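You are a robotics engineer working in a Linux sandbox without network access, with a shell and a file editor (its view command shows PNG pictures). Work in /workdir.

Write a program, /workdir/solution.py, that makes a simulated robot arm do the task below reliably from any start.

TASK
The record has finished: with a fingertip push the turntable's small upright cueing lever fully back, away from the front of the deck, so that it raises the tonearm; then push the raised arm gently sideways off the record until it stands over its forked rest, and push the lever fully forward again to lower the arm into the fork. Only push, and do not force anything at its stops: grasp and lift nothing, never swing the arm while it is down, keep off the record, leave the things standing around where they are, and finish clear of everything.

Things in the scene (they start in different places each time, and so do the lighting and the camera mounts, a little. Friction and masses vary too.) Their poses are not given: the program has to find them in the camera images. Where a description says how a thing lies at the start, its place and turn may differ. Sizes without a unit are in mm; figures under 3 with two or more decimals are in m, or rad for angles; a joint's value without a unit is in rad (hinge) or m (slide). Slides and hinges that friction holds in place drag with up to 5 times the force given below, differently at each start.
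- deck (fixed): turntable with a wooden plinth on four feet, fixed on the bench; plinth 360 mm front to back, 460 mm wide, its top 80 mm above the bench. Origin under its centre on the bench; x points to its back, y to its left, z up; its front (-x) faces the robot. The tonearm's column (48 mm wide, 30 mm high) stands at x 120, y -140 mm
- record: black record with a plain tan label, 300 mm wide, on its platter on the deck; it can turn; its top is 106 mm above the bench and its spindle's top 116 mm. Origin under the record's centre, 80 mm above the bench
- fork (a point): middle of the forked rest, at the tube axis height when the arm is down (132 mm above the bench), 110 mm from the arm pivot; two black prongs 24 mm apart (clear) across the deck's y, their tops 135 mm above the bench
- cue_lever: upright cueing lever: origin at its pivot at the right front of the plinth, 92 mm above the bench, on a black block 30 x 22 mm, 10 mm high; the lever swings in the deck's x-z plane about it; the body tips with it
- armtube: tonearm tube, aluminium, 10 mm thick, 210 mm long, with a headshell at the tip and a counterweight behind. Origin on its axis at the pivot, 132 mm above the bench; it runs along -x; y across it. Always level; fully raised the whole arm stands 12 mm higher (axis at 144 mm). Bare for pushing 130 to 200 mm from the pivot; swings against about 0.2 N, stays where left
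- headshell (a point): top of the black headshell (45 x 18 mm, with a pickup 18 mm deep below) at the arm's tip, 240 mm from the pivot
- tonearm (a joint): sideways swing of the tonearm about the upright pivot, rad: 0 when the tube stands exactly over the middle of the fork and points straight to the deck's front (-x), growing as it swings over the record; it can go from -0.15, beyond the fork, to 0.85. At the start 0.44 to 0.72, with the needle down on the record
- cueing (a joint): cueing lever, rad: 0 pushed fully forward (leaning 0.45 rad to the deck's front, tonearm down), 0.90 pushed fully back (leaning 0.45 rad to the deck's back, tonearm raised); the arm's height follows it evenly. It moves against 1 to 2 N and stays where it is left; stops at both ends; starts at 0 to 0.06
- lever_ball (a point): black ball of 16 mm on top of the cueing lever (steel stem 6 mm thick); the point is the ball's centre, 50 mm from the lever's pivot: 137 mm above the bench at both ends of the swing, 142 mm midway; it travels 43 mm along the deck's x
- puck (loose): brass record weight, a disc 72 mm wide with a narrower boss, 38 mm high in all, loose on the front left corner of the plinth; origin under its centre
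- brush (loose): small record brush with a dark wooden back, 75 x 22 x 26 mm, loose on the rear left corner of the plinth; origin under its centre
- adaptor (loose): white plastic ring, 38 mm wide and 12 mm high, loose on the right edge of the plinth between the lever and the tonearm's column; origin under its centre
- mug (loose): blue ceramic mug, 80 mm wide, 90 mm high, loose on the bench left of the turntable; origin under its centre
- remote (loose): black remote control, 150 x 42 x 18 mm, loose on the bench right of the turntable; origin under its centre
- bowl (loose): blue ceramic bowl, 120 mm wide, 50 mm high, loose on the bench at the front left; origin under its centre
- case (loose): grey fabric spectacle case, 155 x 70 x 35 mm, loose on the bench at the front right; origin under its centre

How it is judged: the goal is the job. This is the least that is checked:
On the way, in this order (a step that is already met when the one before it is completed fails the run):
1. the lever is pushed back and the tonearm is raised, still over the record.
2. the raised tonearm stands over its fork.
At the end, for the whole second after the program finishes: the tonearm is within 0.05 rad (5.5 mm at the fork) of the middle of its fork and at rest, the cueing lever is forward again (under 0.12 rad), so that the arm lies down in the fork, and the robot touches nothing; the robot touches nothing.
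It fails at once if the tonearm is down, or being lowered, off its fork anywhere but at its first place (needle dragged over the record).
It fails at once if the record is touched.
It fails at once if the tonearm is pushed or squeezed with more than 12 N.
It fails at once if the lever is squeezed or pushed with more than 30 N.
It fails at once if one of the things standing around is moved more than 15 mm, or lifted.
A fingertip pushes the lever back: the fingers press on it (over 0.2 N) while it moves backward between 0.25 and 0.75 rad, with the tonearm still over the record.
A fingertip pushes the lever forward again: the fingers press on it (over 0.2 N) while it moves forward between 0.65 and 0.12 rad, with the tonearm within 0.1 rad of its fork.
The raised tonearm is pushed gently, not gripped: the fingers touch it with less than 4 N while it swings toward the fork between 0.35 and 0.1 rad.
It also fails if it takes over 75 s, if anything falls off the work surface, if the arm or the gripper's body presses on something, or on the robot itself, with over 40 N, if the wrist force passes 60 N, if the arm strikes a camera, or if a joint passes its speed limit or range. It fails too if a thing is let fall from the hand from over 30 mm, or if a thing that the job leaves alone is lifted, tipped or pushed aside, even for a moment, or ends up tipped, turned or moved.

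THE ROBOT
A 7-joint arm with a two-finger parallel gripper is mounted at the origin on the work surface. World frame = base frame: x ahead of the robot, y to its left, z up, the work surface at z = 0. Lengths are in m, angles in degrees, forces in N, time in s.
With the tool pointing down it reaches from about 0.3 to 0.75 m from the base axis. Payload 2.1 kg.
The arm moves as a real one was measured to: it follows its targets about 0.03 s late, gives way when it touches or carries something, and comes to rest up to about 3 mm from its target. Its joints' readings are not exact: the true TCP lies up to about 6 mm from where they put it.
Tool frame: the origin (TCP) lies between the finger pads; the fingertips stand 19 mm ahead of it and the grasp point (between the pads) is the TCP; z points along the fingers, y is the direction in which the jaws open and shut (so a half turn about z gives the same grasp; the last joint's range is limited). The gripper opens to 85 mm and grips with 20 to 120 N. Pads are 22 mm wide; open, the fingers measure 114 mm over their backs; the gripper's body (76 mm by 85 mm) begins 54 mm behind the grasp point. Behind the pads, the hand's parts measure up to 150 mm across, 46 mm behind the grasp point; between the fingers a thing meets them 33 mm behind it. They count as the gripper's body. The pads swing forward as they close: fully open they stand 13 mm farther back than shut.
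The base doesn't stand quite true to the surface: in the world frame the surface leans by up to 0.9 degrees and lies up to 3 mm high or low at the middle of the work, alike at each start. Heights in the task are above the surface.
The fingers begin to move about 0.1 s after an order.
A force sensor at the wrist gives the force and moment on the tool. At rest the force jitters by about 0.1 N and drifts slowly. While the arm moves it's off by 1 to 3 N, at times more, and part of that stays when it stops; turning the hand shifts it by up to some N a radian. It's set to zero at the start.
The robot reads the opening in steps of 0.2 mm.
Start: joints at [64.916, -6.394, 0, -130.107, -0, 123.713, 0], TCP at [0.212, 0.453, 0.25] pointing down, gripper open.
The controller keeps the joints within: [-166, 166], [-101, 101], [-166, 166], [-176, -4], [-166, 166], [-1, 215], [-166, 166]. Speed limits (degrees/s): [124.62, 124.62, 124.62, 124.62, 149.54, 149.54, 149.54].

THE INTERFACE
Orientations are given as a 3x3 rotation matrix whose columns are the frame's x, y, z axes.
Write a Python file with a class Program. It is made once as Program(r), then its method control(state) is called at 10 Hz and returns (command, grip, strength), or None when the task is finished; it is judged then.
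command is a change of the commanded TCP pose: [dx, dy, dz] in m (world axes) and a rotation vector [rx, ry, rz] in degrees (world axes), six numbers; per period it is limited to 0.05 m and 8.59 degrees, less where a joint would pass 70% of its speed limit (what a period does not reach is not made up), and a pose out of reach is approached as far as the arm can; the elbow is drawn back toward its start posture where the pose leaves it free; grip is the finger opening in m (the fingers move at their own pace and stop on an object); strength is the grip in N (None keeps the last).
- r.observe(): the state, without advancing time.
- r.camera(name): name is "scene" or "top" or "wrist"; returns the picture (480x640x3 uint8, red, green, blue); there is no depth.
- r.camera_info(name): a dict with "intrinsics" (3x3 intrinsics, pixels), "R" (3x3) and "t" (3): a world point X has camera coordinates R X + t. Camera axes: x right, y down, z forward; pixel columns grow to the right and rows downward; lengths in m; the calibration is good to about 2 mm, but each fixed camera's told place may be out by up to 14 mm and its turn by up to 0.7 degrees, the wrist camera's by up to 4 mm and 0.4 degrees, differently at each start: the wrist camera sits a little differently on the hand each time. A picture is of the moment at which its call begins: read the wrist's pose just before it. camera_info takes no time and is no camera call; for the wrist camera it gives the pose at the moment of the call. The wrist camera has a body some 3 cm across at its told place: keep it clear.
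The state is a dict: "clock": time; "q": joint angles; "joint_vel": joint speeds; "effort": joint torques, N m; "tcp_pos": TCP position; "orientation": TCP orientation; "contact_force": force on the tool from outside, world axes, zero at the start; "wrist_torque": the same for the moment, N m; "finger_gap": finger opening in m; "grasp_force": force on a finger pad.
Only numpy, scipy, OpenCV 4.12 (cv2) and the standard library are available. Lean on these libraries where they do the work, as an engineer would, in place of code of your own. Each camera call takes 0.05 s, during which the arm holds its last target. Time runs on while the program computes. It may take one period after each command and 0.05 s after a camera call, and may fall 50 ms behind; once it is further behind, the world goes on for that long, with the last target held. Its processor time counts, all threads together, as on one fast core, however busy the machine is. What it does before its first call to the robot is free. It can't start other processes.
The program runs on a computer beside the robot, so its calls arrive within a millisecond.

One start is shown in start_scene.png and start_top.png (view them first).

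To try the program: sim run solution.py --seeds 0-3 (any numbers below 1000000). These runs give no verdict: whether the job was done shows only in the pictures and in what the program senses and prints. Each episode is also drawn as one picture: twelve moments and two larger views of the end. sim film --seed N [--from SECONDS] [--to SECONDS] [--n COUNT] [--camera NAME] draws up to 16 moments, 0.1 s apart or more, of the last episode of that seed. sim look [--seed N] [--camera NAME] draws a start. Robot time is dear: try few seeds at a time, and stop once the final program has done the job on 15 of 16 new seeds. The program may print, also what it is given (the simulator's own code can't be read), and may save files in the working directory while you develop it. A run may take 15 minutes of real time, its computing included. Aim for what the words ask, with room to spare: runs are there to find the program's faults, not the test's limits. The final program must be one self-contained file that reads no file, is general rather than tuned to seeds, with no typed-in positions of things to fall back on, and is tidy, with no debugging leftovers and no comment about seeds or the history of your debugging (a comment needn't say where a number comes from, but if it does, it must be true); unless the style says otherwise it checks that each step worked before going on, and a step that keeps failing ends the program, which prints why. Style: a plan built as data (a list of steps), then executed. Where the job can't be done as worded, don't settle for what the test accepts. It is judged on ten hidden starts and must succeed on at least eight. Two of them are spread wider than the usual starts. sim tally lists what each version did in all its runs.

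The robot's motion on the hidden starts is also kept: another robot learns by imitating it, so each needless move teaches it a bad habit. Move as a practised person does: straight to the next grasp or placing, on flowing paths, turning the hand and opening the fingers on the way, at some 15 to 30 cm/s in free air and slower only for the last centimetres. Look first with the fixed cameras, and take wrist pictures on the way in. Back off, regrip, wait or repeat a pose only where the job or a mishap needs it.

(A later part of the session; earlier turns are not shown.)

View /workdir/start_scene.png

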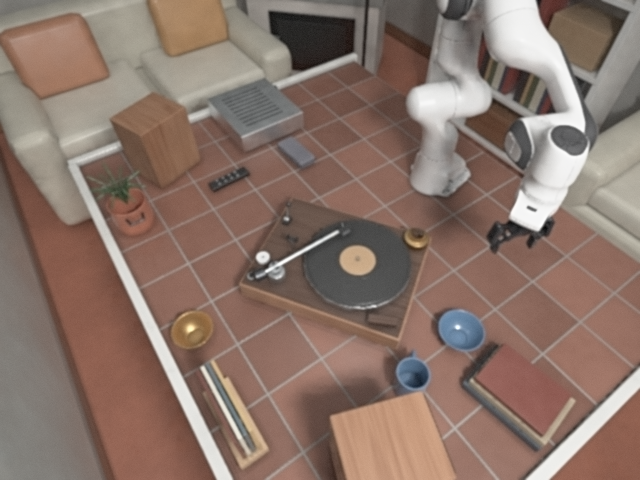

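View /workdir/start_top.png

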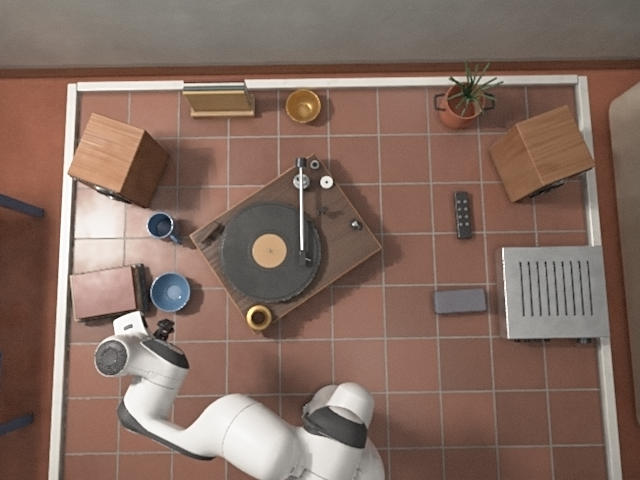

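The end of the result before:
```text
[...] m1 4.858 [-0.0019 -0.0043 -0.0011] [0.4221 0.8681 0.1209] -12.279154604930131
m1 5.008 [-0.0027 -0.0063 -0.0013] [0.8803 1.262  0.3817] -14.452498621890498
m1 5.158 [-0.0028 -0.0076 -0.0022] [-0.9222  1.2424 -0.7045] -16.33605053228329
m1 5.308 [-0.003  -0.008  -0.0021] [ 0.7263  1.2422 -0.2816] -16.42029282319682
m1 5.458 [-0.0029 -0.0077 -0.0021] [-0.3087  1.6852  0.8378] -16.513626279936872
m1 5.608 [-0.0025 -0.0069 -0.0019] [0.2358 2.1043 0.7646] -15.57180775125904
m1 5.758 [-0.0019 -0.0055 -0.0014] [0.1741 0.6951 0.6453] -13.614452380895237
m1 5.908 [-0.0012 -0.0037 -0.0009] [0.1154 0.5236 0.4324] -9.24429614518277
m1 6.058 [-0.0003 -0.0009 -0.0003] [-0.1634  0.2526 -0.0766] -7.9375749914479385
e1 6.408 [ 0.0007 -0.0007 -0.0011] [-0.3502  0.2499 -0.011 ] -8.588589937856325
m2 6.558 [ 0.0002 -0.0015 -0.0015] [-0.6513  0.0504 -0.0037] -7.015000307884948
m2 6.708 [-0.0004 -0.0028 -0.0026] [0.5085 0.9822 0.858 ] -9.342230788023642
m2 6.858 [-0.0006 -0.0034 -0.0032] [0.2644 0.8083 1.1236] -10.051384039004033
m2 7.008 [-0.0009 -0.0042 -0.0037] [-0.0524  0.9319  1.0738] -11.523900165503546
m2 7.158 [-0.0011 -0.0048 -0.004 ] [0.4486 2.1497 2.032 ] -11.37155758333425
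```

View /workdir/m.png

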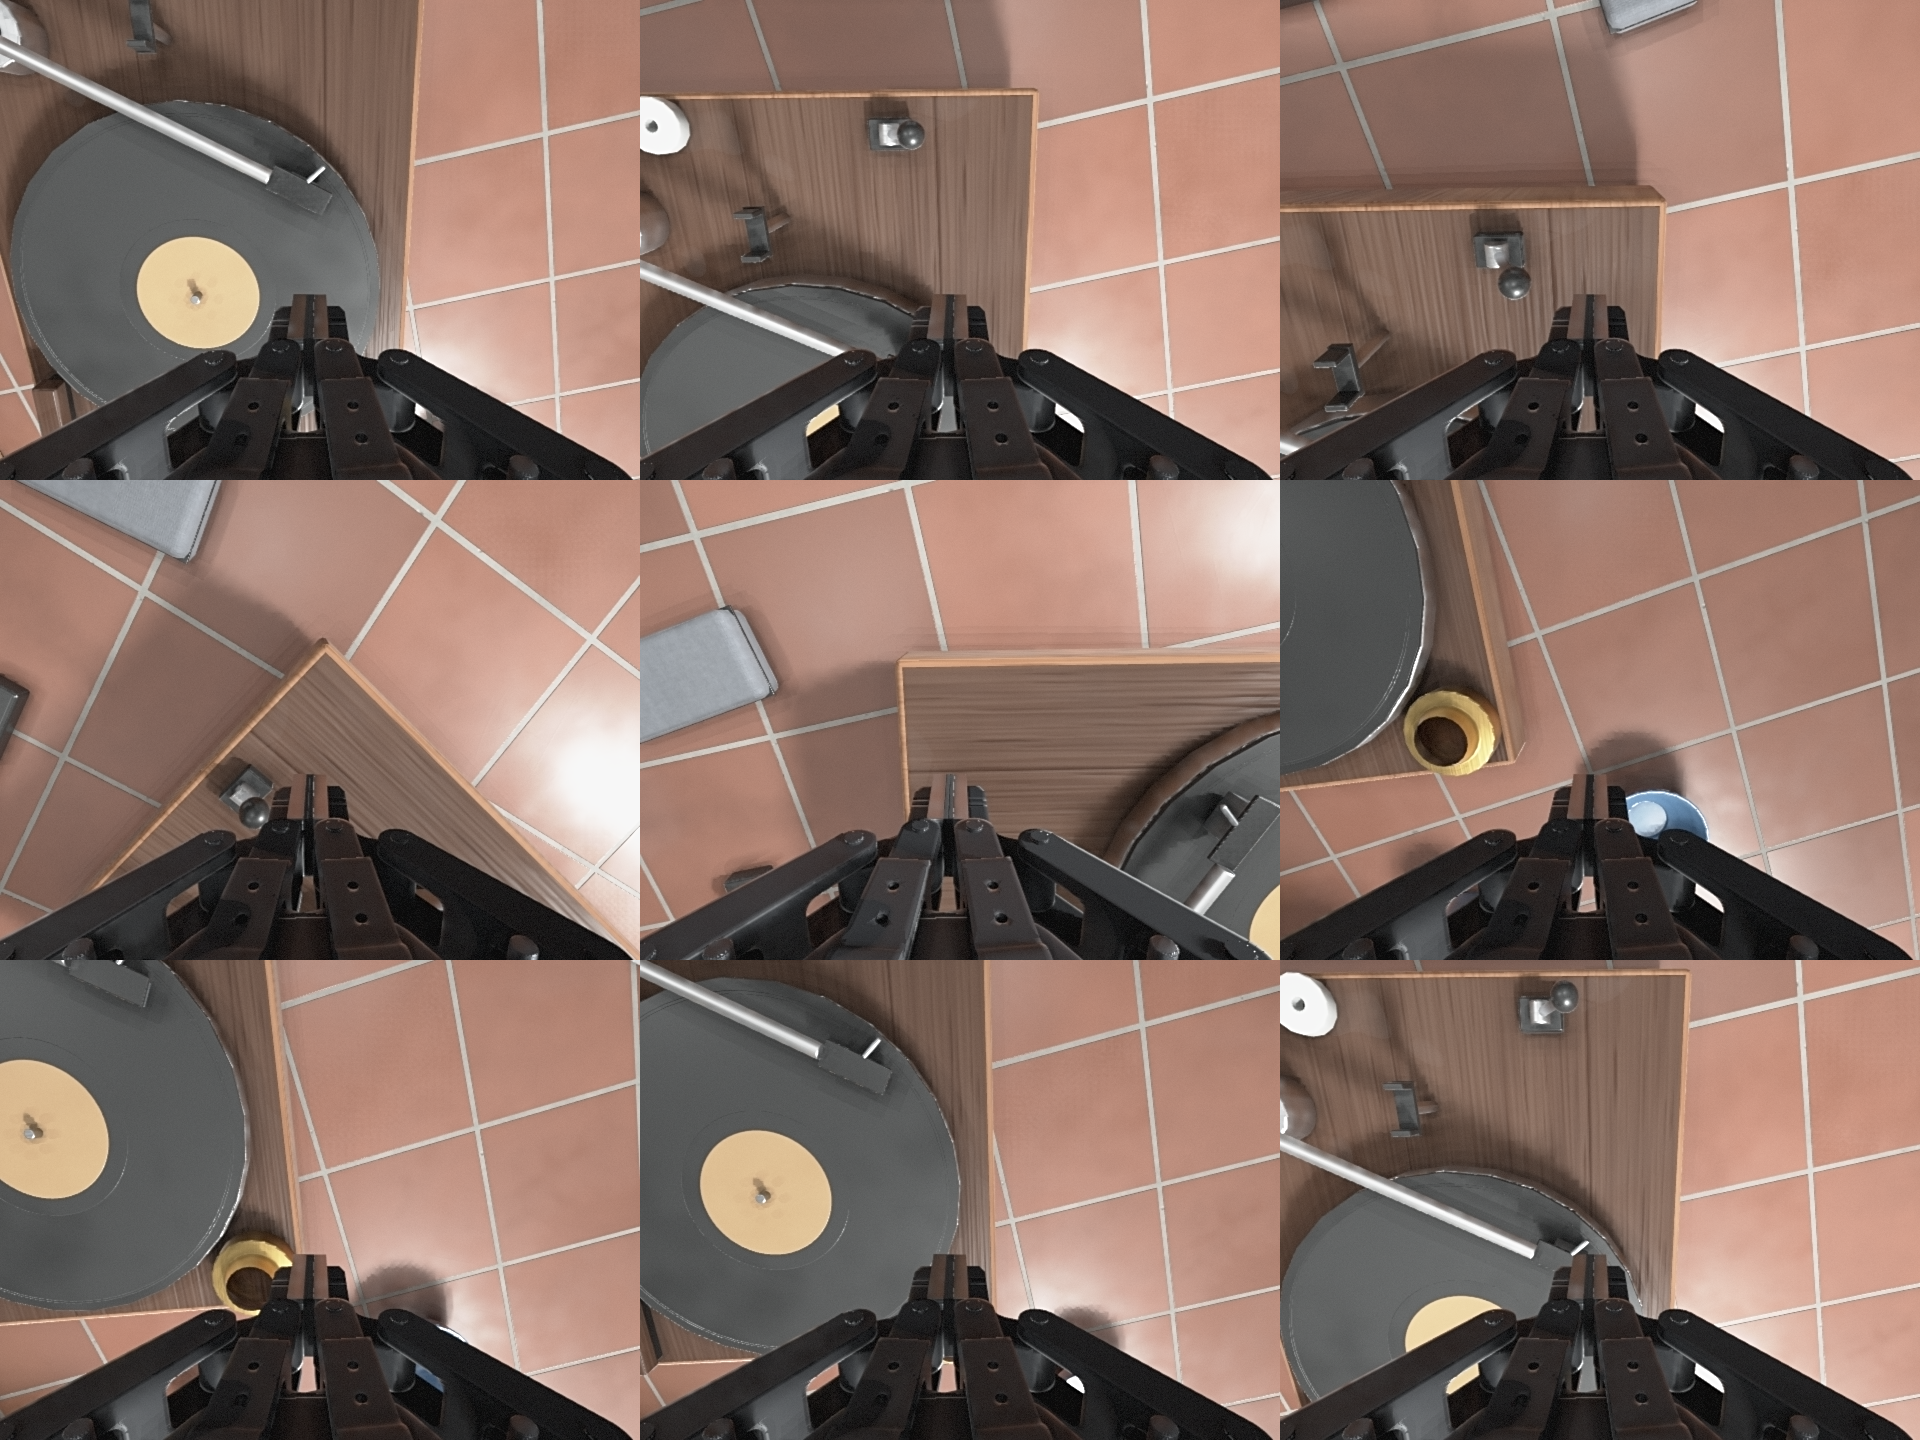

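```bash
cd /workdir; rm data/p1_0*; python3 -c "
import pickle,cv2,numpy as np
I=[pickle.load(open(f'data/s{i}.pkl','rb'))['wrist'][1] for i in range(8)]
z=lambda a:cv2.resize(a,None,fx=4,fy=4,interpolation=cv2.INTER_CUBIC)
T=[z(np.hstack([a[280:380,120:230],a[280:380,390:500]])) for a in I]
cv2.imwrite('m.png',np.vstack([np.hstack(T[i:i+2]) for i in(0,2,4,6)])[...,::-1])
L=pickle.load(open('data/p1.pkl','rb'))
E=[l[3] for l in L if l[0][0]=='e']
cv2.imwrite('m2.png',np.vstack([z(E[2][210:420,20:400]),z(E[1][90:290,20:400])])[...,::-1])
"
```

View /workdir/m.png

View /workdir/m2.png

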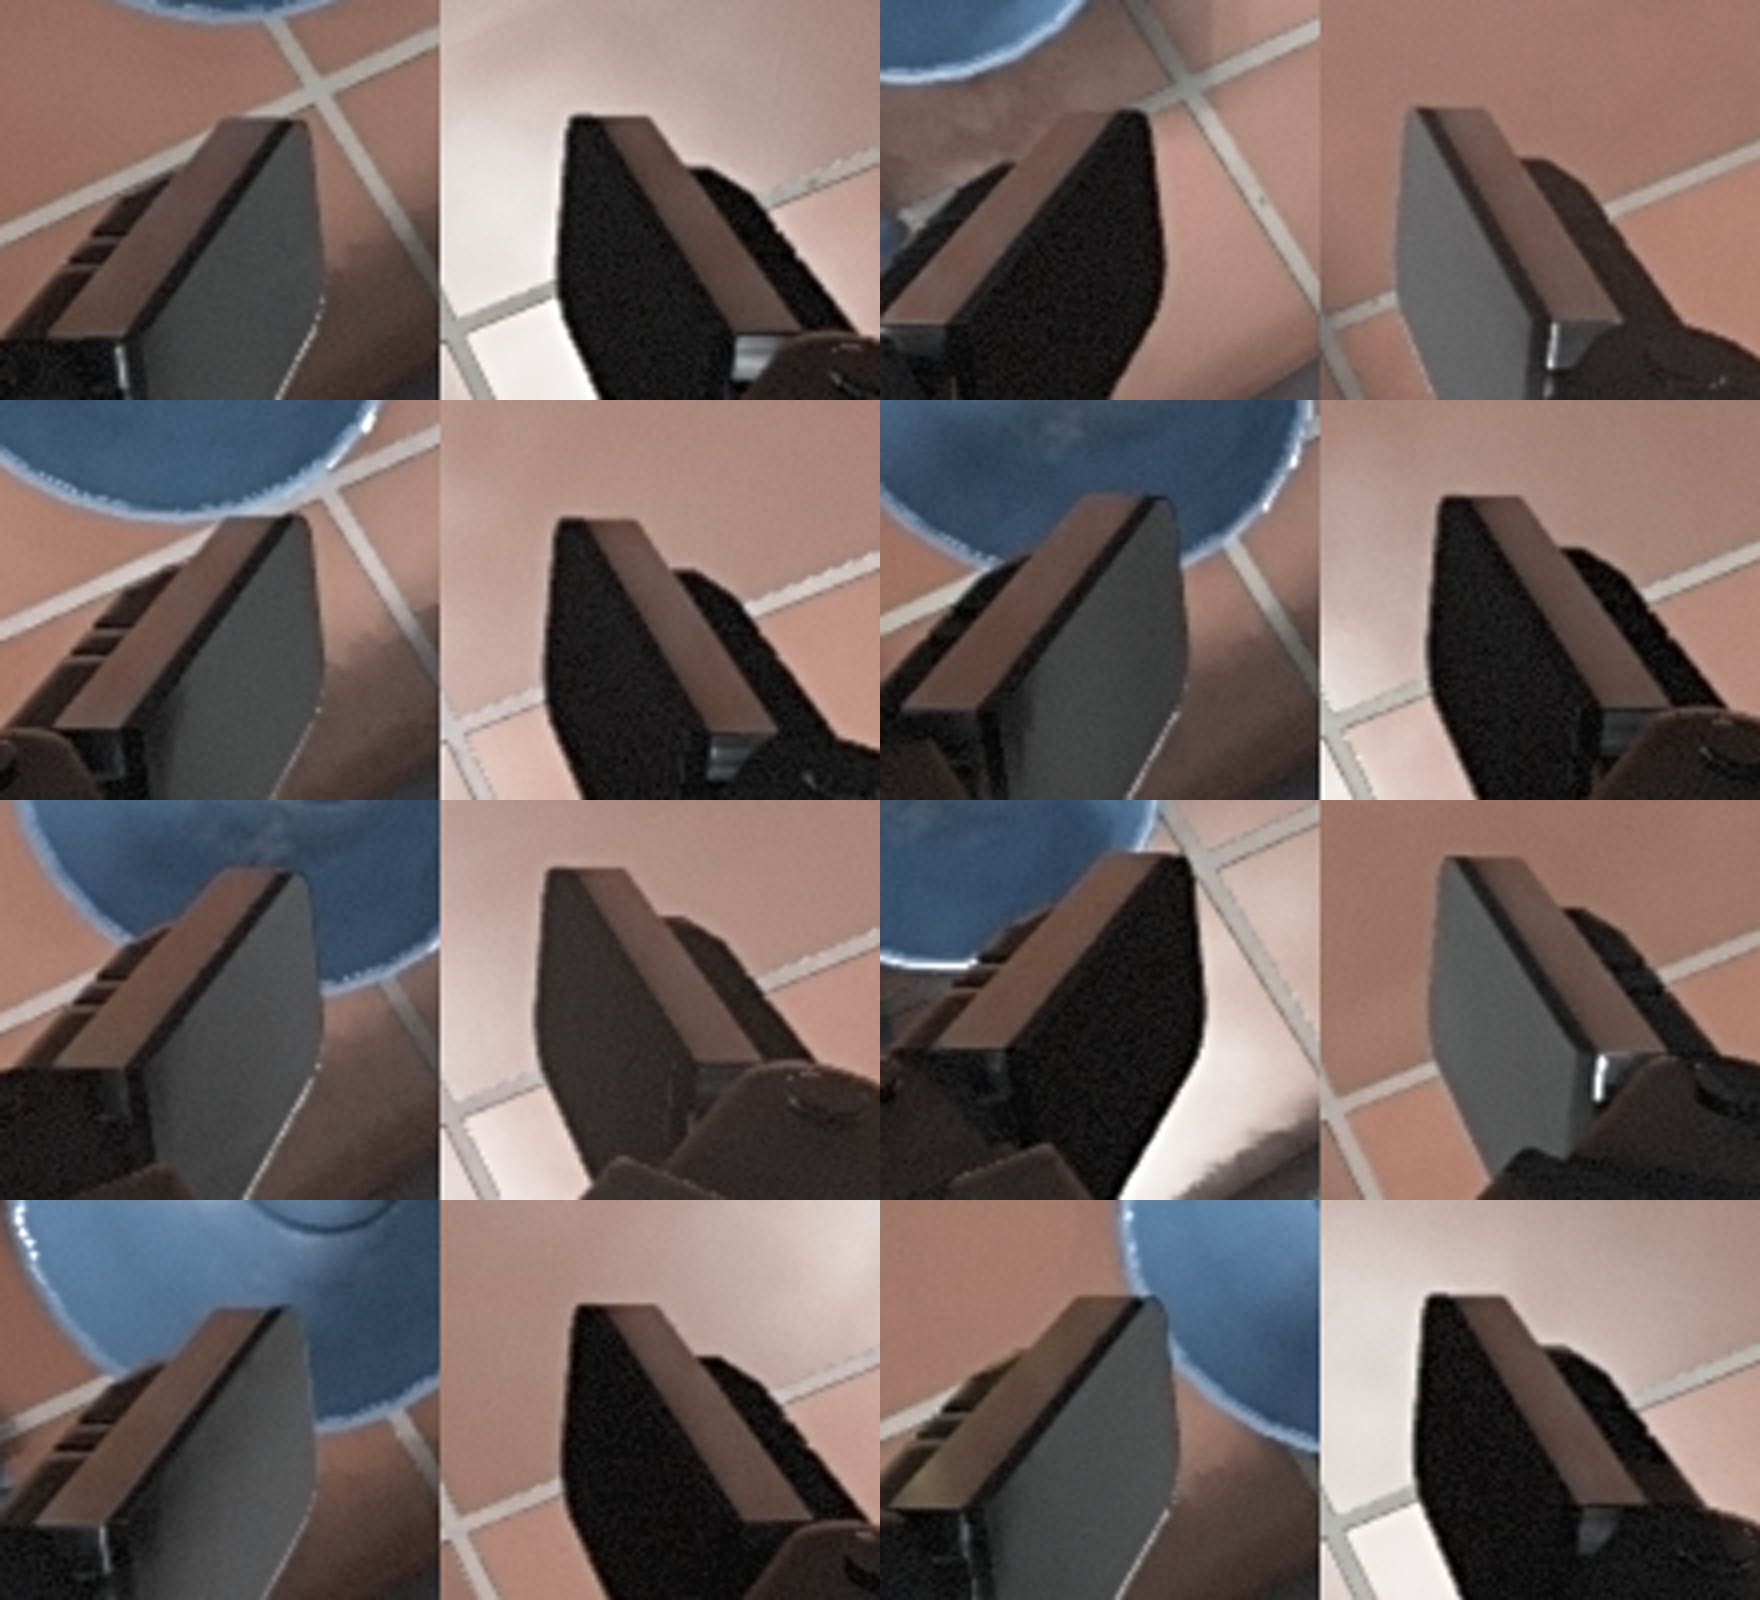

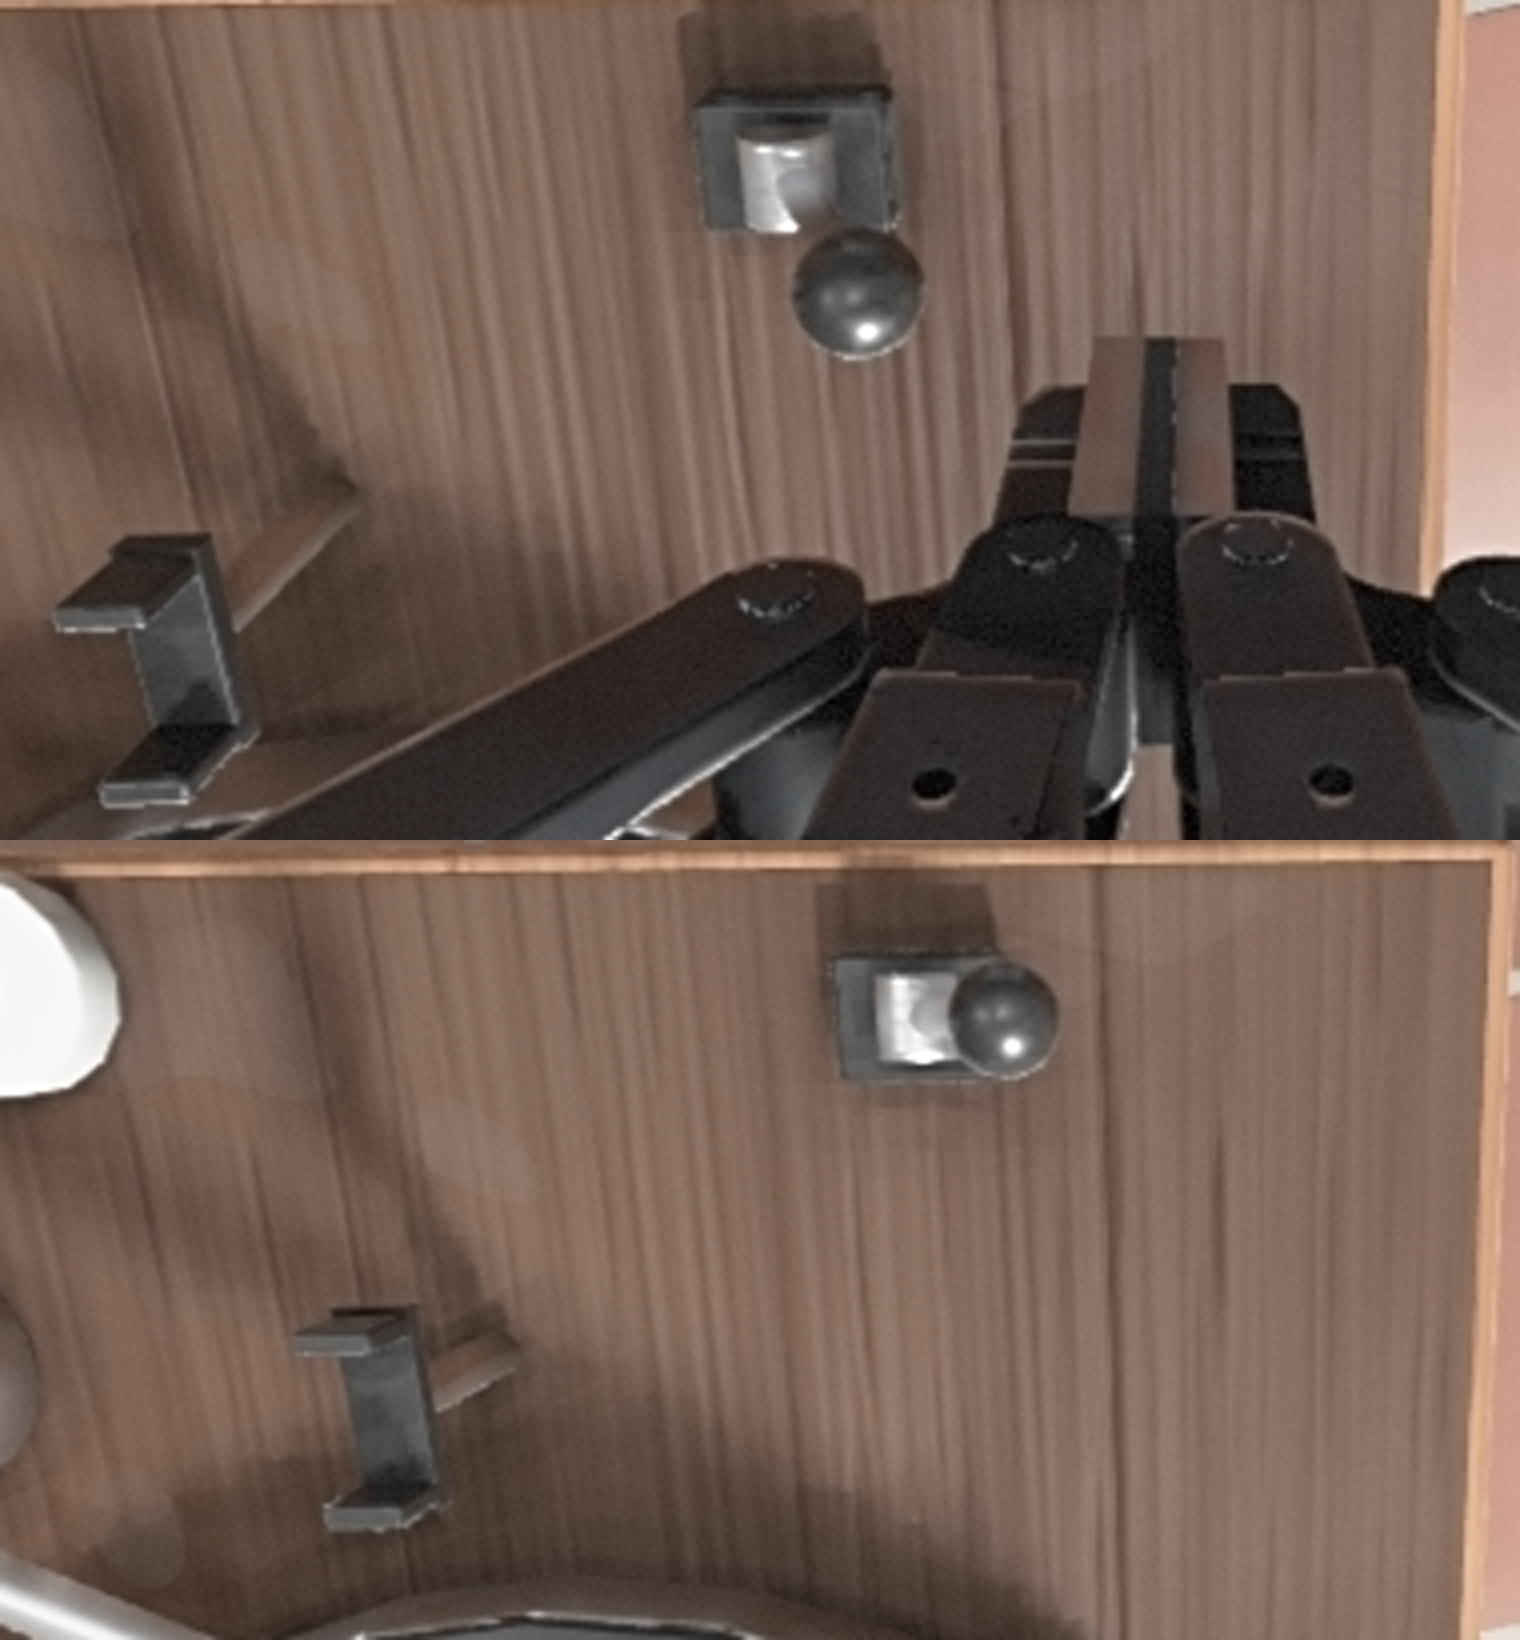

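```bash
cd /workdir; cat > solution.py <<'E'
"""Park a turntable's tonearm: cue it up, push it over its fork, cue it down.

A fixed camera finds the deck and the tonearm. Wrist pictures taken on the way in
locate the lever and the fork relative to the fingertips. The shut fingers then do
all three pushes with one turn of the hand, which keeps the work in the wrist
camera's view, and every push is checked in a picture. The plan is the list PLAN.

Units are m, rad, s and N.
"""
import itertools

import cv2
import numpy as np
from scipy import ndimage
from scipy.interpolate import BSpline
from scipy.spatial.transform import Rotation

# The turntable's build, in its own frame: x to its back, y to its left, z up.
RECORD = np.array([0.0, 0.055, 0.106])
RECORD_RADIUS, LABEL_RADIUS = 0.150, 0.050
ARM_PIVOT = np.array([0.120, -0.140, 0.132])
FORK = ARM_PIVOT - [0.110, 0.0, 0.0]
TUBE_RADIUS, ARM_LIFT = 0.005, 0.012
LEVER_HEIGHT, LEVER_LENGTH, BALL_RADIUS = 0.092, 0.050, 0.008
LEVER_FORWARD, LEVER_UPRIGHT, LEVER_BACK = 0.0, 0.45, 0.90
RIGHT_FRONT = np.array([-0.090, -0.185, LEVER_HEIGHT])  # middle of the search for the lever

# The shut fingers, in the tool frame.
TIP_AHEAD = 0.019
TIP_HALF_WIDTH = 0.011  # along x
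TIP_HALF_THICKNESS = 0.0075  # along y
GRIP_STRENGTH = 30.0

# Motion.
PERIOD = 0.1
FREE_SPEED, NEAR_SPEED, PUSH_SPEED, CREEP_SPEED = 0.28, 0.16, 0.05, 0.01
ACCELERATION = 0.6
STAND_OFF = 0.015  # gap at which the finger comes down beside a thing
HOP_HEIGHT = 0.180  # fingertip height for crossing the raised arm
PUSH_RADIUS = 0.165  # from the arm's pivot to the finger
OVERLAP = 0.009  # of the fingertip below the middle of what it pushes
UP = np.array([0.0, 0.0, 1.0])

# Checks.
STOP_FORCE = 3.0  # rise over the lever's drag that marks its stop
LEVER_FORCE_LIMIT, ARM_FORCE_LIMIT, BUMP_FORCE_LIMIT = 20.0, 7.0, 12.0
LEVER_TOLERANCE, ARM_TOLERANCE = 0.06, 0.025
MIN_MATCH = 0.4
TRIES = 3

PLAN = [
    ("find the turntable", "survey", {}),
    ("fly in, locating the lever and the fork", "fly_in", {}),
    ("push the lever back", "set_lever", {"goal": LEVER_BACK}),
    ("push the raised arm over its fork", "park_arm", {}),
    ("push the lever forward", "set_lever", {"goal": LEVER_FORWARD}),
    ("withdraw", "withdraw", {}),
]


class StepFailed(Exception):
    """A step of the plan cannot be completed; the message says why."""


# ---------------------------------------------------------------- geometry

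def turn(yaw):
    return Rotation.from_euler("z", yaw).as_matrix()


def box(xs, ys, zs):
    return np.array(list(itertools.product(xs, ys, zs)))


def sphere(radius):
    lon, lat = np.meshgrid(np.linspace(0, 2 * np.pi, 25), np.linspace(-1.5, 1.5, 15))
    unit = np.stack([np.cos(lon) * np.cos(lat), np.sin(lon) * np.cos(lat), np.sin(lat)], -1)
    return radius * unit.reshape(-1, 3)


def ball_offset(cueing):
    """The ball's centre from the lever's pivot."""
    lean = cueing - LEVER_UPRIGHT
    return LEVER_LENGTH * np.array([np.sin(lean), 0.0, np.cos(lean)])


def arm_point(swing, along, across=0.0):
    """Deck point `along` the lowered tube and `across` it toward the record's middle."""
    swing, along, across = np.broadcast_arrays(swing, along, across)
    sin, cos = np.sin(swing), np.cos(swing)
    return ARM_PIVOT + np.stack([across * sin - along * cos, across * cos + along * sin, 0 * sin], -1)


# Shapes looked for in wrist pictures, each a list of convex solids about its origin.
BALL_SHAPE = [sphere(BALL_RADIUS)]
BLOCK_SHAPE = [box((-0.015, 0.015), (-0.011, 0.011), (-0.012, -0.002))]
LEVER_SHAPE = BLOCK_SHAPE + [sphere(BALL_RADIUS) + ball_offset(LEVER_FORWARD)]
FORK_SHAPE = [box((-0.006, 0.006), (-0.015, 0.015), (-0.012, -0.008)),
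              box((-0.005, 0.005), (-0.015, -0.012), (-0.008, 0.003)),
              box((-0.005, 0.005), (0.012, 0.015), (-0.008, 0.003))]
FINGERS_SHAPE = [box((-0.011, 0.011), (-0.0015, 0.0015), (-0.010, TIP_AHEAD)),  # rubber pads
                 box((-0.007, 0.007), (-0.0135, -0.0075), (-0.018, 0.013)),  # black backs
                 box((-0.007, 0.007), (0.0075, 0.0135), (-0.018, 0.013))]


# ---------------------------------------------------------------- vision

class Picture:
    """A camera picture with the pose it was taken from."""

    def __init__(self, info, rgb):
        self.K, self.R = np.array(info["intrinsics"]), np.array(info["R"])
        self.eye = -self.R.T @ np.array(info["t"])
        red, green, self.blue = cv2.split(rgb.astype(np.float32))
        self.redness = red - self.blue
        # Near 0 on black and metal things, higher on wood and label, in light or shade.
        self.warmth = self.redness / (red + green + self.blue + 15)

    def project(self, points):
        image = (points - self.eye) @ self.R.T @ self.K.T
        return image[..., :2] / image[..., 2:]

    def ray(self, pixel):
        direction = self.R.T @ np.linalg.solve(self.K, [*pixel, 1.0])
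        return direction / np.linalg.norm(direction)

    def sample(self, image, points):
        column, row = np.moveaxis(self.project(points), -1, 0)
        return ndimage.map_coordinates(image, [row, column], order=1, mode="nearest")

    def silhouette(self, solids, margin=4, fine=4):
        """The solids' mask and the pixel of its top left corner."""
        outlines = [self.project(solid) for solid in solids]
        corner = np.floor(np.vstack(outlines).min(0)) - margin
        width, height = (np.ceil(np.vstack(outlines).max(0)) + margin + 1 - corner).astype(int)
        mask = np.zeros((height * fine, width * fine), np.float32)
        for outline in outlines:
            cv2.fillConvexPoly(mask, cv2.convexHull(np.int32((outline - corner + 0.5) * fine)), 1)
        return cv2.resize(mask, (width, height), interpolation=cv2.INTER_AREA), corner

    def match(self, image, solids, reach):
        """Pixel shift, up to `reach`, that best lays the solids' outline round a low
        patch of `image`, and the correlation of the edges there."""
        def edges(patch):
            patch = cv2.GaussianBlur(patch, (0, 0), 1.0)
            return cv2.merge([cv2.Sobel(patch, -1, 1, 0), cv2.Sobel(patch, -1, 0, 1)])

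        mask, corner = self.silhouette(solids)
        size = np.array(mask.shape[::-1])
        window = cv2.warpAffine(image, np.c_[np.eye(2), reach - corner], size + 2 * reach,
                                borderMode=cv2.BORDER_REPLICATE)
        scores = cv2.matchTemplate(edges(window), edges(-mask), cv2.TM_CCORR_NORMED)
        fine = cv2.resize(scores, None, fx=3, fy=3, interpolation=cv2.INTER_CUBIC)
        _, score, _, peak = cv2.minMaxLoc(fine)
        return (np.array(peak) - 1) / 3 - reach, score

    def find(self, shape, guess, axes, reach):
        """Where a grey thing stands on the wood, at the height of `guess` and up to
        `reach` from it; None if it is not seen."""
        reach = int(reach * self.K[0, 0] / (self.R[2] @ (guess - self.eye)))
        solids = [guess + solid @ axes.T for solid in shape]
        shift, score = self.match(np.clip(self.warmth, 0.0, 0.12), solids, reach)
        if score < MIN_MATCH:
            return None
        ray = self.ray(self.project(guess) + shift)
        return self.eye + ray * (guess[2] - self.eye[2]) / ray[2]

    def mount_error(self, tcp, hand):
        """Shift of the wrist camera, in the tool frame, that puts the shut fingers
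        where they are seen; None if they are not."""
        shift, score = self.match(self.redness, [tcp + s @ hand.T for s in FINGERS_SHAPE], 18)
        if score < MIN_MATCH:
            return None
        tip = tcp + hand @ [-TIP_HALF_WIDTH, 0.0, TIP_AHEAD]
        seen = self.eye + self.ray(self.project(tip) + shift) * np.linalg.norm(tip - self.eye)
        return hand.T @ (tip - seen)


def find_record(picture, cell=0.003):
    """Centre of the black ring round a tan label, or None."""
    grid = np.stack(np.meshgrid(np.arange(0.1, 1.0, cell), np.arange(-0.6, 0.6, cell),
                                RECORD[2], indexing="ij"), -1)[:, :, 0]
    half = int(1.1 * RECORD_RADIUS / cell)
    radius = cell * np.hypot(*np.mgrid[-half:half + 1, -half:half + 1])
    pattern = np.float32((radius < LABEL_RADIUS) | (radius > RECORD_RADIUS))
    warmth = np.clip(picture.sample(picture.warmth, grid), 0.0, 0.15)
    _, score, _, (j, i) = cv2.minMaxLoc(cv2.matchTemplate(warmth, pattern, cv2.TM_CCOEFF_NORMED))
    return grid[i + half, j + half] if score > 0.6 else None


def find_tube(picture, record):
    """The deck's yaw about the record and the arm's swing that lay the tube on a
    bright line in the picture, or None."""
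    yaws, swings = np.arange(-1.1, 1.1, 0.008), np.arange(0.36, 0.82, 0.01)
    points = arm_point(swings[:, None, None], np.linspace(0.03, 0.2, 16)[:, None],
                       [-0.011, 0.0, 0.011]) - RECORD
    world = record + points.reshape(-1, 3) @ turn(-yaws)
    light = np.log(picture.sample(picture.blue, world) + 10).reshape(-1, *points.shape[:-1])
    ridge = np.minimum(light[..., 1] - light[..., ::2].max(-1), 1.2).mean(-1)
    i, j = np.unravel_index(ridge.argmax(), ridge.shape)
    return (yaws[i], swings[j]) if ridge[i, j] > 0.2 else None


class Landmark:
    """A fixed point of roughly known height, triangulated from wrist pictures."""

    def __init__(self, height):
        self.rows, self.values = [UP / 0.006], [height / 0.006]
        self.position = None

    def add(self, eye, seen):
        distance = np.linalg.norm(seen - eye)
        ray = (seen - eye) / distance
        across = (np.eye(3) - np.outer(ray, ray)) / (0.004 * distance)
        self.rows.extend(across)
        self.values.extend(across @ eye)
        self.position = np.linalg.lstsq(np.array(self.rows), np.array(self.values))[0]


# ---------------------------------------------------------------- the program

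class Program:
    """Runs PLAN. Steps and motions are generators that yield one command a period."""

    def __init__(self, r):
        self.r = r
        self.state = r.observe()
        self.hand = Rotation.from_matrix(self.state["orientation"])  # as commanded
        self.target = self.tip()  # commanded fingertip position
        self.velocity = np.zeros(3)
        self.mount_errors = []
        self.origin = self.axes = None  # the deck's pose
        self.lever, self.fork = Landmark(LEVER_HEIGHT), Landmark(FORK[2])
        self.swing, self.cueing = None, LEVER_FORWARD
        self.commands = self.execute(PLAN)

    def control(self, state):
        self.state = state
        command = next(self.commands, None)
        return None if command is None else (command, 0.0, GRIP_STRENGTH)

    def execute(self, plan):
        for title, action, arguments in plan:
            try:
                yield from getattr(self, action)(**arguments) or ()
            except StepFailed as reason:
                print(f"Stopped: could not {title}: {reason}.")
                yield from self.rise_clear()
                return
        print(f"Done: tonearm at {self.swing:.3f} rad, lever at {self.cueing:.3f} rad.")

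    # -- steps

    def survey(self):
        for camera in ("top", "scene") * TRIES:
            picture = Picture(self.r.camera_info(camera), self.r.camera(camera))
            record = find_record(picture)
            tube = None if record is None else find_tube(picture, record)
            if tube is not None:
                yaw, self.swing = tube
                self.axes = turn(yaw)
                self.origin = record - self.axes @ RECORD
                return
        raise StepFailed("neither fixed camera shows a record with the tonearm on it")

    def fly_in(self):
        """Come in along the deck's front, wrist camera ahead, looking twice in passing."""
        hand = Rotation.from_matrix(self.axes @ [[0, 1, 0], [1, 0, 0], [0, 0, -1]])
        lead, first, second = (self.world(RIGHT_FRONT + offset) for offset in
                               ([-0.03, 0.20, 0.14], [-0.03, 0.08, 0.115], [-0.035, 0.02, 0.095]))
        yield from self.glide([lead, first], end_speed=NEAR_SPEED, hand=hand)
        self.locate_landmarks()
        yield from self.glide([second], NEAR_SPEED, end_speed=0.12)
        for _ in range(TRIES):
            self.locate_landmarks()
            if self.lever.position is not None and self.fork.position is not None:
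                return
        raise StepFailed("the wrist camera does not show both of them")

    def set_lever(self, goal):
        side = np.sign(goal - LEVER_UPRIGHT)
        push = side * self.axes[:, 0]

        def touching(cueing):
            ball = self.lever.position + self.axes @ ball_offset(cueing)
            return ball - (BALL_RADIUS + TIP_HALF_THICKNESS) * push - OVERLAP * UP

        yield from self.hop(touching(self.cueing), push)
        for _ in range(TRIES):
            arc = np.linspace(self.cueing, goal - side * 0.06, 5)
            yield from self.glide([touching(cueing) for cueing in arc], PUSH_SPEED,
                                  end_speed=2 * CREEP_SPEED, force_limit=LEVER_FORCE_LIMIT)
            yield from self.creep(touching(goal) + 0.003 * push, push)
            self.cueing = self.see_lever(goal)
            if side * (goal - self.cueing) < LEVER_TOLERANCE:
                return
        raise StepFailed(f"the lever stays at {self.cueing:.2f} rad")

    def park_arm(self):
        def touching(swing):
            reach = TIP_HALF_WIDTH * np.cos(swing) + TIP_HALF_THICKNESS * abs(np.sin(swing))
            beside = arm_point(swing, PUSH_RADIUS, side * (TUBE_RADIUS + reach))
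            return self.world(beside) + (ARM_LIFT - OVERLAP) * UP

        def push(swing):
            return -side * self.axes @ [np.sin(swing), np.cos(swing), 0.0]

        side = 0
        for _ in range(TRIES):
            if side != np.sign(self.swing):
                side, aim = np.sign(self.swing), 0.0
                yield from self.hop(touching(self.swing), push(self.swing))
                arc = np.linspace(self.swing, side * 0.015, 6)
                yield from self.glide([touching(swing) for swing in arc], PUSH_SPEED,
                                      end_speed=2 * CREEP_SPEED, force_limit=ARM_FORCE_LIMIT)
            else:
                aim -= self.swing
            yield from self.creep(touching(aim), push(aim))
            self.swing = self.see_arm(ARM_LIFT)
            if abs(self.swing) < ARM_TOLERANCE:
                return
        raise StepFailed(f"the arm stays {self.swing:.3f} rad off its fork")

    def withdraw(self):
        yield from self.rise_clear()
        self.swing, self.cueing = self.see_arm(0.0), self.see_lever(LEVER_FORWARD)
        if abs(self.swing) > 2 * ARM_TOLERANCE or self.cueing > 2 * LEVER_TOLERANCE:
            raise StepFailed(f"the arm is left at {self.swing:.3f} rad, the lever at {self.cueing:.2f}")

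    # -- sensing

    def tip(self):
        return np.array(self.state["tcp_pos"]) + TIP_AHEAD * np.array(self.state["orientation"])[:, 2]

    def force(self):
        return np.array(self.state["contact_force"])

    def world(self, deck_point):
        return self.origin + self.axes @ deck_point

    def wrist_picture(self):
        """A wrist picture, its pose corrected by where it shows the fingertips."""
        state = self.r.observe()
        picture = Picture(self.r.camera_info("wrist"), self.r.camera("wrist"))
        hand = np.array(state["orientation"])
        error = picture.mount_error(np.array(state["tcp_pos"]), hand)
        if error is not None:
            self.mount_errors.append(error)
        if self.mount_errors:
            picture.eye += hand @ np.median(self.mount_errors, axis=0)
        return picture

    def locate_landmarks(self):
        picture = self.wrist_picture()
        fork = picture.find(FORK_SHAPE, self.world(FORK), self.axes, 0.045)
        if fork is not None:
            self.fork.add(picture.eye, fork)
            self.origin = self.fork.position - self.axes @ FORK
        lever = self.world(RIGHT_FRONT)
        for shape, reach in ((LEVER_SHAPE, 0.06), (LEVER_SHAPE, 0.02), (BLOCK_SHAPE, 0.004)):
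            lever = picture.find(shape, lever, self.axes, reach)
            if lever is None:
                return
        self.lever.add(picture.eye, lever)

    def look_for(self, name, shape, guess, reach):
        for _ in range(TRIES):
            seen = self.wrist_picture().find(shape, guess, self.axes, reach)
            if seen is not None:
                return seen
        raise StepFailed(f"the {name} is not where it should be by now")

    def see_lever(self, expected):
        """The lever's angle, from where its ball is seen."""
        guess = self.lever.position + self.axes @ ball_offset(expected)
        ball = self.look_for("lever's ball", BALL_SHAPE, guess, 0.012)
        return LEVER_UPRIGHT + np.arcsin((ball - self.lever.position) @ self.axes[:, 0] / LEVER_LENGTH)

    def see_arm(self, lift):
        """The arm's swing, from where the tube is seen just in front of the fork."""
        piece = np.vstack([sphere(TUBE_RADIUS) + [end, 0, 0] for end in (-0.015, 0.015)])
        tube = self.look_for("tube", [piece], self.world(arm_point(0.0, 0.14)) + lift * UP, 0.012)
        x, y, _ = self.axes.T @ (tube - self.world(ARM_PIVOT))
        return np.arctan2(y, -x)

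    # -- motion

    def move(self, step, spin=np.zeros(3)):
        """The command for one period."""
        self.target = self.target + step
        self.hand = Rotation.from_rotvec(spin) * self.hand
        self.velocity = step / PERIOD
        return np.r_[step, np.degrees(spin)]

    def glide(self, points, speed=FREE_SPEED, end_speed=0.0, hand=None, force_limit=BUMP_FORCE_LIMIT):
        """Carry the fingertip's present motion on through a curve that rounds off `points`.
        With an `end_speed` it hands over to the next motion just short of the last one."""
        pace = np.linalg.norm(self.velocity)
        lead = [self.target + PERIOD * self.velocity] if pace > 1.5 * PUSH_SPEED else []
        corners = np.array([self.target, *lead, *points])
        degree = min(2, len(corners) - 1)
        knots = np.pad(np.linspace(0, 1, len(corners) - degree + 1), degree, "edge")
        path = BSpline(knots, corners, degree)(np.linspace(0, 1, 200))

        chords = np.diff(path, axis=0)
        lengths = np.linalg.norm(chords, axis=1) + 1e-9
        bends = np.linalg.norm(np.diff(chords / lengths[:, None], axis=0), axis=1) / lengths[1:]
        speeds = np.r_[pace, np.minimum(speed, np.sqrt(2 * ACCELERATION / (bends + 1e-6))), end_speed]
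        for i, length in enumerate(lengths):
            speeds[i + 1] = min(speeds[i + 1], np.sqrt(speeds[i] ** 2 + 2 * ACCELERATION * length))
        for i, length in reversed(list(enumerate(lengths))):
            speeds[i] = min(speeds[i], np.sqrt(speeds[i + 1] ** 2 + 2 * ACCELERATION * length))
        times = np.r_[0, np.cumsum(2 * lengths / (speeds[:-1] + speeds[1:]))]

        count = int(times[-1] / PERIOD) + (end_speed == 0)
        spin = np.zeros(3) if hand is None else (hand * self.hand.inv()).as_rotvec()
        shares = np.diff(0.5 - 0.5 * np.cos(np.linspace(0, np.pi, count + 1)))
        unloaded = self.force()
        for k, share in enumerate(shares, 1):
            point = np.array([np.interp(k * PERIOD, times, axis) for axis in path.T])
            yield self.move(point - self.target, share * spin)
            load = min(np.linalg.norm(self.force()), np.linalg.norm(self.force() - unloaded))
            if load > force_limit:
                raise StepFailed(f"the hand met a force of {load:.0f} N")

    def creep(self, goal, push):
        """Inch along `push` until the fingertip is level with `goal` or meets a stop."""
        self.last_push = push
        drag = -self.force() @ push
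        for _ in range(20):
            resistance = -self.force() @ push
            drag = min(drag, resistance)
            remaining = (goal - self.tip() - 0.07 * self.velocity) @ push  # the arm lags
            if remaining < 0.0003 or resistance > min(drag + STOP_FORCE, LEVER_FORCE_LIMIT):
                break
            yield self.move(min(remaining, CREEP_SPEED * PERIOD) * push)

    def hop(self, contact, push):
        """Leave the last push, cross above everything and swoop in to push at `contact`."""
        height = self.origin[2] + HOP_HEIGHT
        landing = contact - STAND_OFF * push
        points = [np.r_[landing[:2], height], landing, contact - 0.004 * push]
        if self.last_push is None:
            points[0][2] = min(height, self.target[2] - 0.015)
        else:
            release = self.target - 0.008 * self.last_push
            points = [release, np.r_[release[:2], height]] + points
        self.last_push = push
        yield from self.glide(points, end_speed=0.6 * PUSH_SPEED)

    def rise_clear(self):
        """Let go of the last push and rise above everything on the deck."""
        if self.last_push is not None:
            release = self.target - 0.008 * self.last_push
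            self.last_push = None
            yield from self.glide([release, release + 0.08 * UP], force_limit=np.inf)
E
sed -i 's/^        self.velocity = np.zeros(3)$/&\n        self.last_push = None  # its direction, while the finger is still beside the thing/; /"""Inch along/{n;d}' solution.py
cat > off.py <<'E'
import pickle,time,numpy as np,cv2
import solution as S
np.set_printoptions(precision=4,suppress=True,linewidth=150)
tiles=[]
om=S.Picture.match; oi=S.Picture.__init__
def init(s,i,rgb): oi(s,i,rgb); s.rgb=rgb
def match(s,image,solids,reach):
    sh,sc=om(s,image,solids,reach)
    O=[s.project(x)+sh for x in solids]; c=np.vstack(O); c=(c.min(0)+c.max(0))/2-45
    t=cv2.warpAffine(s.rgb,np.c_[np.eye(2)*3,-3*c],(270,270),flags=cv2.INTER_CUBIC)
    for o in O: cv2.polylines(t,[cv2.convexHull(np.int32(np.round((o-c)*3)))],True,(0,255,0))
    cv2.putText(t,'%.2f'%sc,(5,20),0,.7,(255,255,0),2); tiles.append(t)
    return sh,sc
S.Picture.match=match;S.Picture.__init__=init
def sheet(n=5):
    T=tiles+[tiles[0]*0]*(-len(tiles)%n)
    cv2.imwrite('m.png',np.vstack([np.hstack(T[i:i+n]) for i in range(0,len(T),n)])[...,::-1])
class R:
    def observe(s): return s.st
    def camera_info(s,n): return s.d[n][0]
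    def camera(s,n): return s.d[n][1]
if __name__=='__main__':
  for i in range(7,-1,-1):
    r=R();r.d=pickle.load(open(f'data/s{i}.pkl','rb'));r.st=r.d['state']
    p=S.Program(r);t=time.process_time();p.survey();t=time.process_time()-t
    pc=S.Picture(*r.d['scene'])
    print(i,p.origin,np.arctan2(p.axes[1,0],p.axes[0,0]).round(3),p.swing.round(3),np.array(S.find_tube(pc,S.find_record(pc))),t)
  L=pickle.load(open('data/p1.pkl','rb'))
  for k in (31,33,36,41,47):
    r.st=L[k][1];r.d['wrist']=L[k][2:4];t=time.process_time();p.locate_landmarks()
    print(k,p.mount_errors[-1:],p.origin,None if p.lever.position is None else p.axes.T@(p.lever.position-p.origin),time.process_time()-t)
    print(p.see_lever(0))
  sheet(7)
E
python3 off.py
```

View /workdir/m.png

```text
7 [0.5247 0.1651 0.    ] 0.196 0.46 [0.148 0.42 ] 0.10067891800000006
6 [0.5265 0.0743 0.    ] -0.1 0.57 [-0.148  0.52 ] 0.06739393599999999
5 [0.5238 0.0209 0.    ] 0.18 0.59 [0.148 0.54 ] 0.06659972599999997
4 [0.5183 0.0636 0.    ] 0.244 0.72 [0.212 0.67 ] 0.08775425400000003
3 [ 0.5243 -0.0425  0.    ] -0.14 0.64 [-0.196  0.59 ] 0.06121960300000007
2 [0.5736 0.0354 0.    ] -0.116 0.63 [-0.14  0.61] 0.06166372299999989
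1 [0.5547 0.051  0.    ] -0.188 0.63 [-0.212  0.61 ] 0.05819926200000003
0 [0.553  0.0003 0.    ] -0.22 0.48 [-0.252  0.44 ] 0.056733881999999625
31 [] [0.5572 0.003  0.    ] [-0.0769 -0.2054  0.092 ] 0.026706549999999663
0.029890264485795015
33 [array([ 0.0006, -0.0001, -0.0003])] [0.5559 0.0038 0.003 ] [-0.0758 -0.2049  0.0909] 0.02349553800000015
-0.016814847732109506
36 [array([-0.0031,  0.0001,  0.0014])] [0.555  0.004  0.0049] [-0.0751 -0.2045  0.0904] 0.022942978000000114
0.034621178365540184
41 [array([-0.0031,  0.0001,  0.0014])] [ 0.5578  0.0039 -0.0001] [-0.0769 -0.206   0.0897] 0.024356479000000153
0.013133789690448094
47 [array([-0.0031,  0.0001,  0.0014])] [0.5573 0.0038 0.0008] [-0.0768 -0.2056  0.0913] 0.026724569999999837
0.040438805412732926
```

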